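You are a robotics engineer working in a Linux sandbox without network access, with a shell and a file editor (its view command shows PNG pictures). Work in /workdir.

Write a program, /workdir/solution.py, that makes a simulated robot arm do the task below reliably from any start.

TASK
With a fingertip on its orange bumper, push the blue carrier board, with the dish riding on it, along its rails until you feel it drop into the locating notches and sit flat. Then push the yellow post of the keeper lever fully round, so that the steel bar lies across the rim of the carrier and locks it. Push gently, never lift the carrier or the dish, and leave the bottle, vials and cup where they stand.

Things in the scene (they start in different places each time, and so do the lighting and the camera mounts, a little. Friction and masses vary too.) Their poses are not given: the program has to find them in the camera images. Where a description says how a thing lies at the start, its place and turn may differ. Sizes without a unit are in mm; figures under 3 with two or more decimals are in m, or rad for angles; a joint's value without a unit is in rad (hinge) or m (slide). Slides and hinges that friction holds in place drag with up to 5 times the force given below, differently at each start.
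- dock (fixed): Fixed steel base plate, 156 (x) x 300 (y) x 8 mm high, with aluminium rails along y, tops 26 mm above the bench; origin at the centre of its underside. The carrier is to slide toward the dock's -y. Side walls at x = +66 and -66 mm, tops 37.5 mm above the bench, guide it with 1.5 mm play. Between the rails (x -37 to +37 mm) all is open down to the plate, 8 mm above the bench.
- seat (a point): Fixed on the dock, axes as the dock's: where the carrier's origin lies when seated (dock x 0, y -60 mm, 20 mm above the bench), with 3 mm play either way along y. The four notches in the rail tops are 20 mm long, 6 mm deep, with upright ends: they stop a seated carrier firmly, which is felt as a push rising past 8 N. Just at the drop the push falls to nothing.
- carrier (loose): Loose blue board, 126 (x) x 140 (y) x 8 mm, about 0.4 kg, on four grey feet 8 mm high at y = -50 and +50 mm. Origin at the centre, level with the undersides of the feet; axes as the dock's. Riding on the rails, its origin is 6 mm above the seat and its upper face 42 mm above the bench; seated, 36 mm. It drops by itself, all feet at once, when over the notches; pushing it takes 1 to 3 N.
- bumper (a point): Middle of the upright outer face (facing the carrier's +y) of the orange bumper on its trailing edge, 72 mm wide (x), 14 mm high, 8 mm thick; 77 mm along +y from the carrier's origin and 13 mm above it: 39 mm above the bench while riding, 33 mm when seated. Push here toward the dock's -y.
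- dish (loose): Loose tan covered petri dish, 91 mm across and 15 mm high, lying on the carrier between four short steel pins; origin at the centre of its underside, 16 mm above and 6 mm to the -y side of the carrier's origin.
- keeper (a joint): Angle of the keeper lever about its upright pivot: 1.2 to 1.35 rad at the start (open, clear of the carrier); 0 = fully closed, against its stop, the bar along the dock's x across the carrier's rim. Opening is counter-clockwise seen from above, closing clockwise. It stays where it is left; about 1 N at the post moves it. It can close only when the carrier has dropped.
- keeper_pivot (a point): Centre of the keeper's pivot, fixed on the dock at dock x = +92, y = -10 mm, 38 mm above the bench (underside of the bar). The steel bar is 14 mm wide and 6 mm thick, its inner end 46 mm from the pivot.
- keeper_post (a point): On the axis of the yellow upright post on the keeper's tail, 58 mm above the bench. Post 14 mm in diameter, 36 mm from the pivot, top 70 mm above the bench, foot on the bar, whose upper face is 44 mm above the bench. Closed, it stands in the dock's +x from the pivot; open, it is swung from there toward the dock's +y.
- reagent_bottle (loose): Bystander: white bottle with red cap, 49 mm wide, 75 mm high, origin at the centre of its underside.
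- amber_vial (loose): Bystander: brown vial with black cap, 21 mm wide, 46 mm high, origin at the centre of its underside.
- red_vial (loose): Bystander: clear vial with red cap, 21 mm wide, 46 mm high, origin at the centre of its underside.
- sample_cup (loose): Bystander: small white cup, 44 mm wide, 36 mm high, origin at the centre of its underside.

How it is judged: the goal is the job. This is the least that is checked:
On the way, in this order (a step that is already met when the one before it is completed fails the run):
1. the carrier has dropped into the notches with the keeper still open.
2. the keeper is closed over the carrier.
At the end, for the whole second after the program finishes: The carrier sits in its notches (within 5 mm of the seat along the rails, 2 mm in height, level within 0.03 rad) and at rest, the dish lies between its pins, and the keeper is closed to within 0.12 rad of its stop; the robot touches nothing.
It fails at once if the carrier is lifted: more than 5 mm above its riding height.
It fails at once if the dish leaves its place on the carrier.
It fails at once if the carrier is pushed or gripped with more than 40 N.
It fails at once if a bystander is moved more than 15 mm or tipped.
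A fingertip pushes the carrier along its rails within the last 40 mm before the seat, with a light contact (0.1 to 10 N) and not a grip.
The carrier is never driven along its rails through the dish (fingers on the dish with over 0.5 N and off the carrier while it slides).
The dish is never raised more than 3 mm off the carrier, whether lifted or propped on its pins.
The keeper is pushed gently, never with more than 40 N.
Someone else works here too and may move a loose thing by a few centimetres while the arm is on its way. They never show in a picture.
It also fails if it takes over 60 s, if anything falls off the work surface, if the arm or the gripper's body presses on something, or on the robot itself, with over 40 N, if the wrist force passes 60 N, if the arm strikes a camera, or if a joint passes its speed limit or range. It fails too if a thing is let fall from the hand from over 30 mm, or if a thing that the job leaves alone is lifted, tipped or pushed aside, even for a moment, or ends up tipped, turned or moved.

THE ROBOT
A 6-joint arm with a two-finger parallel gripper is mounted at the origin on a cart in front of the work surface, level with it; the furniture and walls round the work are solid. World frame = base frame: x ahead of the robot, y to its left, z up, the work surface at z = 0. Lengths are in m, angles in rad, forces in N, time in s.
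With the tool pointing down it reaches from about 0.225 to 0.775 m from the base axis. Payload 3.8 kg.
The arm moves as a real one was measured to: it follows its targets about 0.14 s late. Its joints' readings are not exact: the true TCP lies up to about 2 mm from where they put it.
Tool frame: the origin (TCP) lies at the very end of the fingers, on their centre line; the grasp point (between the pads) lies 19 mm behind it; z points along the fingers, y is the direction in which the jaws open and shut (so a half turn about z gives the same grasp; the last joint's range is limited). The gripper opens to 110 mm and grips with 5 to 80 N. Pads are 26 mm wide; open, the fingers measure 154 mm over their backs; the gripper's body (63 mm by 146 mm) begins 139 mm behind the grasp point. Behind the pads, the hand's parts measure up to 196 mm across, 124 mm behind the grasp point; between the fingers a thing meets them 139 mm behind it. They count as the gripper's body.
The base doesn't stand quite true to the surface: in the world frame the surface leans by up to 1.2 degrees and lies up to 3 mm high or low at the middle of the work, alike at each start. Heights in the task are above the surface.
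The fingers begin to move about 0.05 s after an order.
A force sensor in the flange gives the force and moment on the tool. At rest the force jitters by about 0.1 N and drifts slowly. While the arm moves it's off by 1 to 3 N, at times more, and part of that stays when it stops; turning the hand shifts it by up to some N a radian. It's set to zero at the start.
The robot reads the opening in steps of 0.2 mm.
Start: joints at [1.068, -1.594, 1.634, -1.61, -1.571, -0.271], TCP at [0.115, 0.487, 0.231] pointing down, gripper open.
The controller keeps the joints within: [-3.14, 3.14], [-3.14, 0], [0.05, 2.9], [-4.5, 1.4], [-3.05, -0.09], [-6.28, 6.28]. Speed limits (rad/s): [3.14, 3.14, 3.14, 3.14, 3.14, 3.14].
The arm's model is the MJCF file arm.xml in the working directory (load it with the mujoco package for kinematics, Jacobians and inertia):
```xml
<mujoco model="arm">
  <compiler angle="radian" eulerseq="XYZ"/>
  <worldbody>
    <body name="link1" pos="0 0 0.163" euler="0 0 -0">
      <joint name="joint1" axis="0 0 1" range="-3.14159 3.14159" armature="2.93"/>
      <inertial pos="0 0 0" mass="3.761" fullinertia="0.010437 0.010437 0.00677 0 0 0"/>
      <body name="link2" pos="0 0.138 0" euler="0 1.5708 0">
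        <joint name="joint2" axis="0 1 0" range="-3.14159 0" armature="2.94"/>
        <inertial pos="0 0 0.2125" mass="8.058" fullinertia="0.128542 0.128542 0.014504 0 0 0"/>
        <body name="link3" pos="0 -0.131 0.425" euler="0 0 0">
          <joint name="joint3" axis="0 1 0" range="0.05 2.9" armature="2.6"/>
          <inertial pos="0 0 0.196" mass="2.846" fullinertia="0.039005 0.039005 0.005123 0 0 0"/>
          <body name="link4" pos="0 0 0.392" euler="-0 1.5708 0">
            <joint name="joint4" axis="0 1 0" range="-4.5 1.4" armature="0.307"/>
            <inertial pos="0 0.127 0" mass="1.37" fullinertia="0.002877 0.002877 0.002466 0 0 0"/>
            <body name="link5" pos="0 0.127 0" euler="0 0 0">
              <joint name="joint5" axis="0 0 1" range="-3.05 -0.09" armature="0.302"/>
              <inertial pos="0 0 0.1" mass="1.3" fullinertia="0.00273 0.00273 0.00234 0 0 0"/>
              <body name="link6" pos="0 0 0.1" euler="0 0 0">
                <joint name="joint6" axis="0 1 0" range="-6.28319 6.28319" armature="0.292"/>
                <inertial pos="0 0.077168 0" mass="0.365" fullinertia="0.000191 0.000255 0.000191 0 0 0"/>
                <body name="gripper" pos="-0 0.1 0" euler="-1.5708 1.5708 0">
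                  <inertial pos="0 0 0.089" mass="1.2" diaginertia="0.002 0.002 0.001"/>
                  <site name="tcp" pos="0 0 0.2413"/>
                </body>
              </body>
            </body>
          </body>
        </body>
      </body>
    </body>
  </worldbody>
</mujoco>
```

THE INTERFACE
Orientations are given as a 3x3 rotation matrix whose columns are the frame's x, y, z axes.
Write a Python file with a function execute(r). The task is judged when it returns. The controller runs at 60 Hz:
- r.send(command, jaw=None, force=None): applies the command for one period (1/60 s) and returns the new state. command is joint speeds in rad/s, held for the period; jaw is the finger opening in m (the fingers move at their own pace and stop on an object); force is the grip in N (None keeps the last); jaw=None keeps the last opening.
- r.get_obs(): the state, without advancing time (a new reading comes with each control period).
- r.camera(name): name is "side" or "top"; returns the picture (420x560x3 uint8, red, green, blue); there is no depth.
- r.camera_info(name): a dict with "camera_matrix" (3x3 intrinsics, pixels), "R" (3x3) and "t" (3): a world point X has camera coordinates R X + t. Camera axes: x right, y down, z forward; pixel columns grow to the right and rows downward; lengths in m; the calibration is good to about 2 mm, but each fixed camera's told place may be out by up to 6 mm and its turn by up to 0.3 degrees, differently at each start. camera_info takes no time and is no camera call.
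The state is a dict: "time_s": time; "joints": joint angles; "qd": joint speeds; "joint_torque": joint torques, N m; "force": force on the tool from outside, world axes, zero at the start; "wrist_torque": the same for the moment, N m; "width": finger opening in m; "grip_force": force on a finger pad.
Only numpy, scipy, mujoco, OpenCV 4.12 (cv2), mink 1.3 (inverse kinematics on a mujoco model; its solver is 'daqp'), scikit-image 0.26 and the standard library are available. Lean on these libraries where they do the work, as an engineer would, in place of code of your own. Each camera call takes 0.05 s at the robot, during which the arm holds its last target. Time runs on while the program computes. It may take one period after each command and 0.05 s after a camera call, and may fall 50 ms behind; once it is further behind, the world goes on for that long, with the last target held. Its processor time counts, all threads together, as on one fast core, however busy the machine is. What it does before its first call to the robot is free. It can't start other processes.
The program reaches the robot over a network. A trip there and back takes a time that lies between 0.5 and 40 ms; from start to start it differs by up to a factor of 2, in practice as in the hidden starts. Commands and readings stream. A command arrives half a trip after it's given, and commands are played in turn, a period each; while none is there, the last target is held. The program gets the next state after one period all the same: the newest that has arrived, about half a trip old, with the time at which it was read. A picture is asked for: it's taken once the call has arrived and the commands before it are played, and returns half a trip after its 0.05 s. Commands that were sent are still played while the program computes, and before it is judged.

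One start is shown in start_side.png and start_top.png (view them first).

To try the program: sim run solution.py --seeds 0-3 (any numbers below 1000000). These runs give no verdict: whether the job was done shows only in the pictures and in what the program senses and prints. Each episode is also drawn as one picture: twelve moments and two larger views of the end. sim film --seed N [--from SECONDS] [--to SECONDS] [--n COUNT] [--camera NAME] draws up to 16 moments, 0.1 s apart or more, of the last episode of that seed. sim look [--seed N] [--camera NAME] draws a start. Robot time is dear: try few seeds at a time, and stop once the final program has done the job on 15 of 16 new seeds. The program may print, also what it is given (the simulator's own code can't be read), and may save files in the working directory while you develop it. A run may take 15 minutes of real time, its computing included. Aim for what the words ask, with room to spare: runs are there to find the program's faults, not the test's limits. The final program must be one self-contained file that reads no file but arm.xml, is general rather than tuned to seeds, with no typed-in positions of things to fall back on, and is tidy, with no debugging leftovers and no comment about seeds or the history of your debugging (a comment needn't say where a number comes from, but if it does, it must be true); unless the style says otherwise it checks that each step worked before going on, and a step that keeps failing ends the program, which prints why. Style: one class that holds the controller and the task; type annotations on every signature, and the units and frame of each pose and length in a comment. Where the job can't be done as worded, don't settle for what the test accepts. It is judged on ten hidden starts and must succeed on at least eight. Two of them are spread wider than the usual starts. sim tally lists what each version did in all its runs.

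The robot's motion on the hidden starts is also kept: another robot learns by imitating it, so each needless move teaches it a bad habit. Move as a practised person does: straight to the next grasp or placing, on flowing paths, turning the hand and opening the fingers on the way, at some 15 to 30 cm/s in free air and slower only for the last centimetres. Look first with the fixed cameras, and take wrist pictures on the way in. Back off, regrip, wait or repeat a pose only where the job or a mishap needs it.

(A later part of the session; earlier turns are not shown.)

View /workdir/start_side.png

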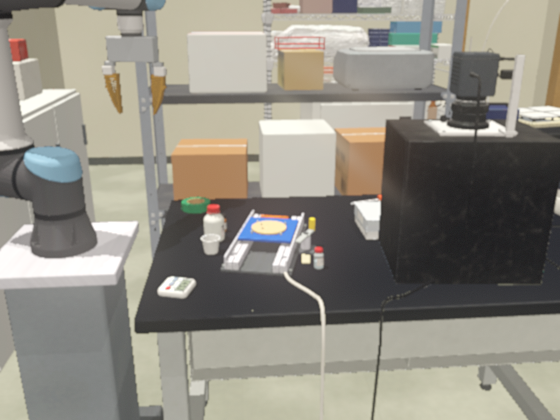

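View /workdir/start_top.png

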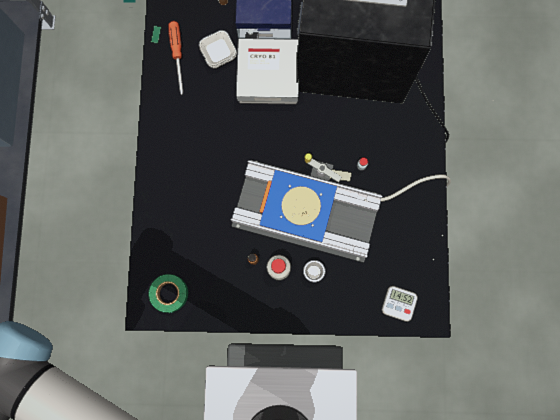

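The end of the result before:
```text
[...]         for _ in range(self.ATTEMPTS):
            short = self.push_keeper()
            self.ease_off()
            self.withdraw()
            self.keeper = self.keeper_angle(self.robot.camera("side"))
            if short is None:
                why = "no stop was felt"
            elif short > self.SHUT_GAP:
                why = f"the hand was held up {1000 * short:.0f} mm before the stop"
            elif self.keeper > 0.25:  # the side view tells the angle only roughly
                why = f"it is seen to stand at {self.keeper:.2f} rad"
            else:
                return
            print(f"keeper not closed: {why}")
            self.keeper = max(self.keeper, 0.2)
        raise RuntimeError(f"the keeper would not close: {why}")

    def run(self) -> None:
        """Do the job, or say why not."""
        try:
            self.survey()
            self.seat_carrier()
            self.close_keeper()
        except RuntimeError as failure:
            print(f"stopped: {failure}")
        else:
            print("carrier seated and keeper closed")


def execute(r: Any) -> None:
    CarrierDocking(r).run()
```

```bash
cd /workdir; sim run solution.py --seeds 100-107 | grep -v printed | sed 's/(forces.*limit)//'
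```

```text
seed 100: ran (9.77 s)
  peaks : {'wrist_N': 9.34, 'joint_speed': 0.64}
    carrier seated and keeper closed
seed 101: ran (11.02 s)
  peaks : {'wrist_N': 7.46, 'joint_speed': 0.64}
    carrier seated and keeper closed
seed 102: ran (10.94 s)
  peaks : {'wrist_N': 8.34, 'joint_speed': 0.62}
    carrier seated and keeper closed
seed 103: ran (11.3 s)
  peaks : {'wrist_N': 8.47, 'joint_speed': 0.56}
    carrier seated and keeper closed
seed 104: ran (11.05 s)
  peaks : {'wrist_N': 8.26, 'joint_speed': 0.66}
    carrier seated and keeper closed
seed 105: ran (11.01 s)
  peaks : {'wrist_N': 8.12, 'joint_speed': 0.64}
    carrier seated and keeper closed
seed 106: ran (9.7 s)
  peaks : {'wrist_N': 6.93, 'joint_speed': 0.63}
    carrier seated and keeper closed
seed 107: ran (10.02 s)
  peaks : {'wrist_N': 9.11, 'joint_speed': 0.59}
    carrier seated and keeper closed
seed 100 drawn, picture: /workdir/pics/film_45_100.png
seed 101 drawn, picture: /workdir/pics/film_45_101.png
seed 102 drawn, picture: /workdir/pics/film_45_102.png
seed 103 drawn, picture: /workdir/pics/film_45_103.png
seed 104 drawn, picture: /workdir/pics/film_45_104.png
seed 105 drawn, picture: /workdir/pics/film_45_105.png
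seed 106 drawn, picture: /workdir/pics/film_45_106.png
seed 107 drawn, picture: /workdir/pics/film_45_107.png
8 run
```

```bash
cd /workdir; sim run solution.py --seeds 108-115 | grep -v -e printed -e drawn | sed 's/(forces.*limit)//'
python - <<'E'
import cv2,glob,numpy as np
T=[]
for s in range(100,116):
    im=cv2.imread(glob.glob(f'pics/film_*_{s}.png')[0])
    a=cv2.resize(im[85:160,90:210],(240,150),interpolation=cv2.INTER_CUBIC)
    a=cv2.resize(a,(480,300),interpolation=cv2.INTER_CUBIC); b=cv2.resize(im[845:995,780:1020],(480,300),interpolation=cv2.INTER_CUBIC)
    t=(255*(np.hstack([a,b])/255.)**.7).astype('u1'); cv2.putText(t,str(s),(5,20),0,.7,(0,255,255),2); T.append(t)
for k in(0,1): cv2.imwrite(f'pics/end{k}.png',np.vstack([np.hstack(T[i:i+2]) for i in range(8*k,8*k+8,2)]))
E
sim tally
```

View /workdir/pics/end0.png

View /workdir/pics/end1.png

```text
seed 108: ran (9.97 s)
  peaks : {'wrist_N': 10.47, 'joint_speed': 0.65}
    carrier seated and keeper closed
seed 109: ran (9.53 s)
  peaks : {'wrist_N': 8.03, 'joint_speed': 0.66}
    carrier seated and keeper closed
seed 110: ran (10.9 s)
  peaks : {'wrist_N': 8.33, 'joint_speed': 0.65}
    carrier seated and keeper closed
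seed 111: ran (9.44 s)
  peaks : {'wrist_N': 9.26, 'joint_speed': 0.61}
    carrier seated and keeper closed
seed 112: ran (11.5 s)
  peaks : {'wrist_N': 8.37, 'joint_speed': 0.64}
    carrier seated and keeper closed
seed 113: ran (11.47 s)
  peaks : {'wrist_N': 8.81, 'joint_speed': 0.66}
    carrier seated and keeper closed
seed 114: ran (10.8 s)
  peaks : {'wrist_N': 9.46, 'joint_speed': 0.61}
    carrier seated and keeper closed
seed 115: ran (9.67 s)
  peaks : {'wrist_N': 9.24, 'joint_speed': 0.64}
    carrier seated and keeper closed
8 run
version 1, cap.py: 8 runs, on seeds 0-7; peak wrist force 0 N, highest fall 0 mm, largest shift of a thing to be left alone 0 mm
version 2, cap.py: 16 runs, on seeds 0-15; peak wrist force 0 N, highest fall 0 mm, largest shift of a thing to be left alone 0 mm
version 3, ex.py: 1 runs, on seeds 0; peak wrist force 11 N, highest fall 0 mm, largest shift of a thing to be left alone 0 mm
version 4, dev.py: 2 runs, on seeds 0-1; peak wrist force 8 N, highest fall 0 mm, largest shift of a thing to be left alone 0 mm
version 5, dev.py: 6 runs, on seeds 2-7; peak wrist force 11 N, highest fall 1 mm, largest shift of a thing to be left alone 0 mm
version 6, fault.py: 2 runs, on seeds 10-11; peak wrist force 9 N, highest fall 1 mm, largest shift of a thing to be left alone 0 mm
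version 7, dev.py: 2 runs, on seeds 12-13; peak wrist force 8 N, highest fall 0 mm, largest shift of a thing to be left alone 0 mm
version 8, solution.py as it stands: 16 runs, on seeds 100-115; peak wrist force 10 N, highest fall 2 mm, largest shift of a thing to be left alone 0 mm
```

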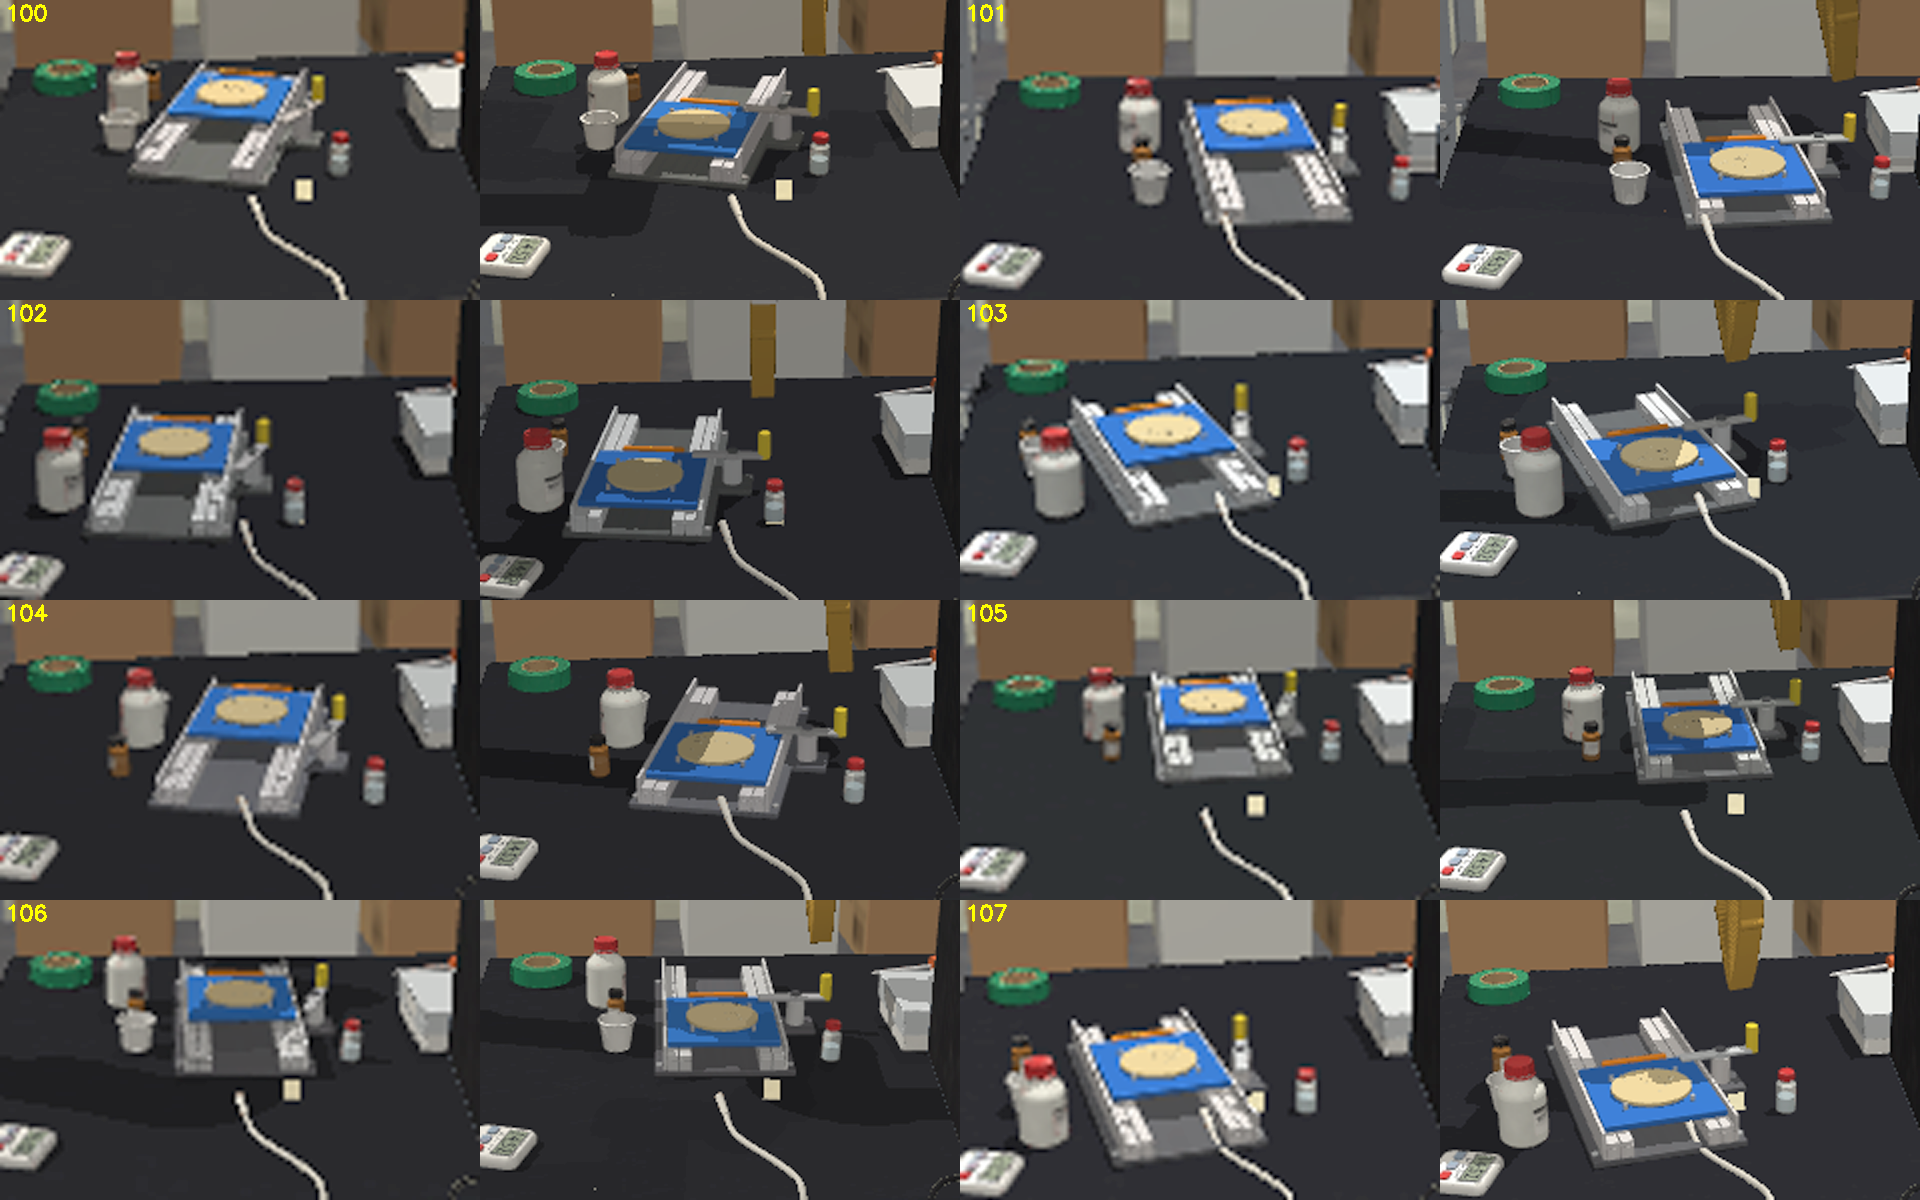

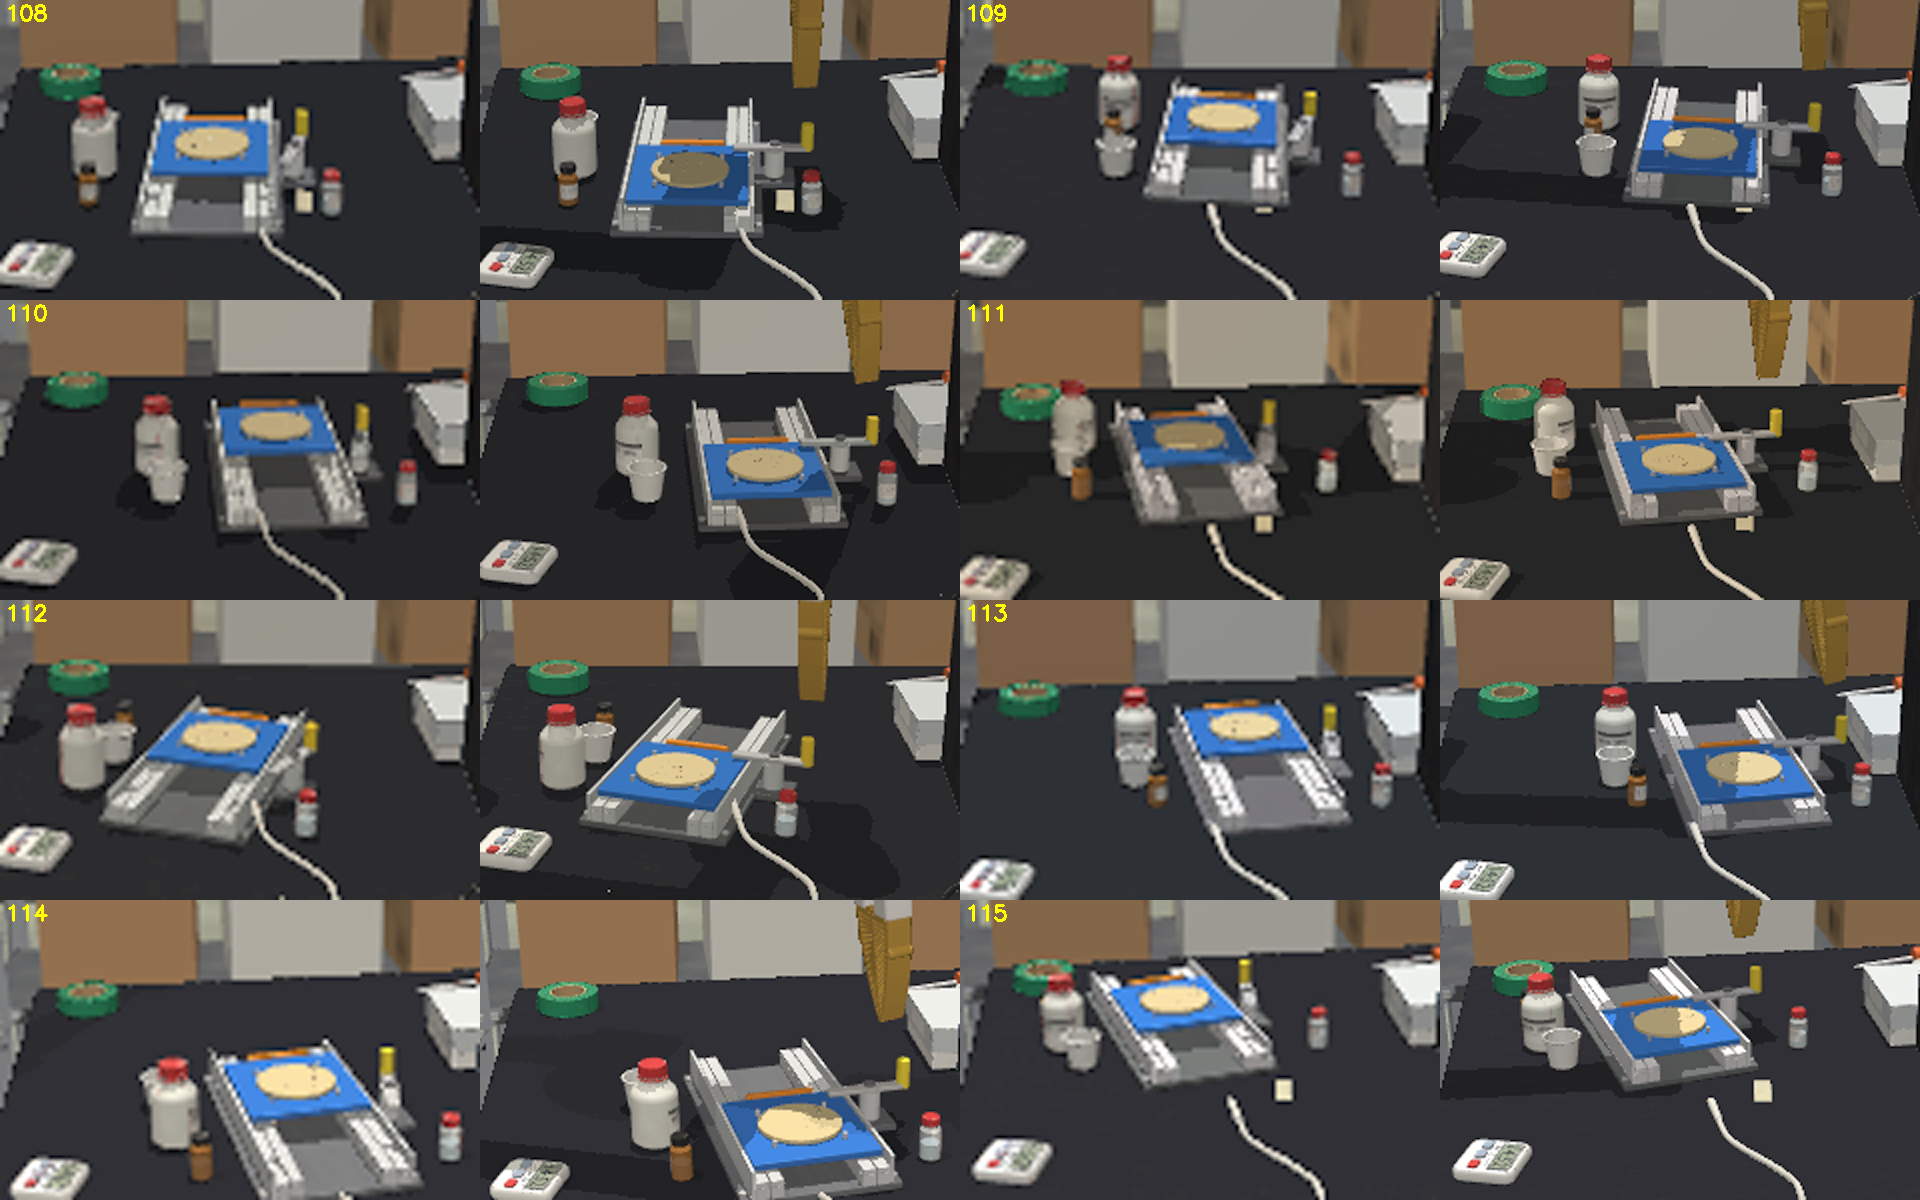

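```bash
cd /workdir; rm -rf cap.py col.py dev.py ex.py fault.py ka.py mont.py off.py pl.py st.py tail.py v.py z.py data __pycache__; ls
```

```text
arm.xml
pics
solution.py
start_side.png
start_top.png
```

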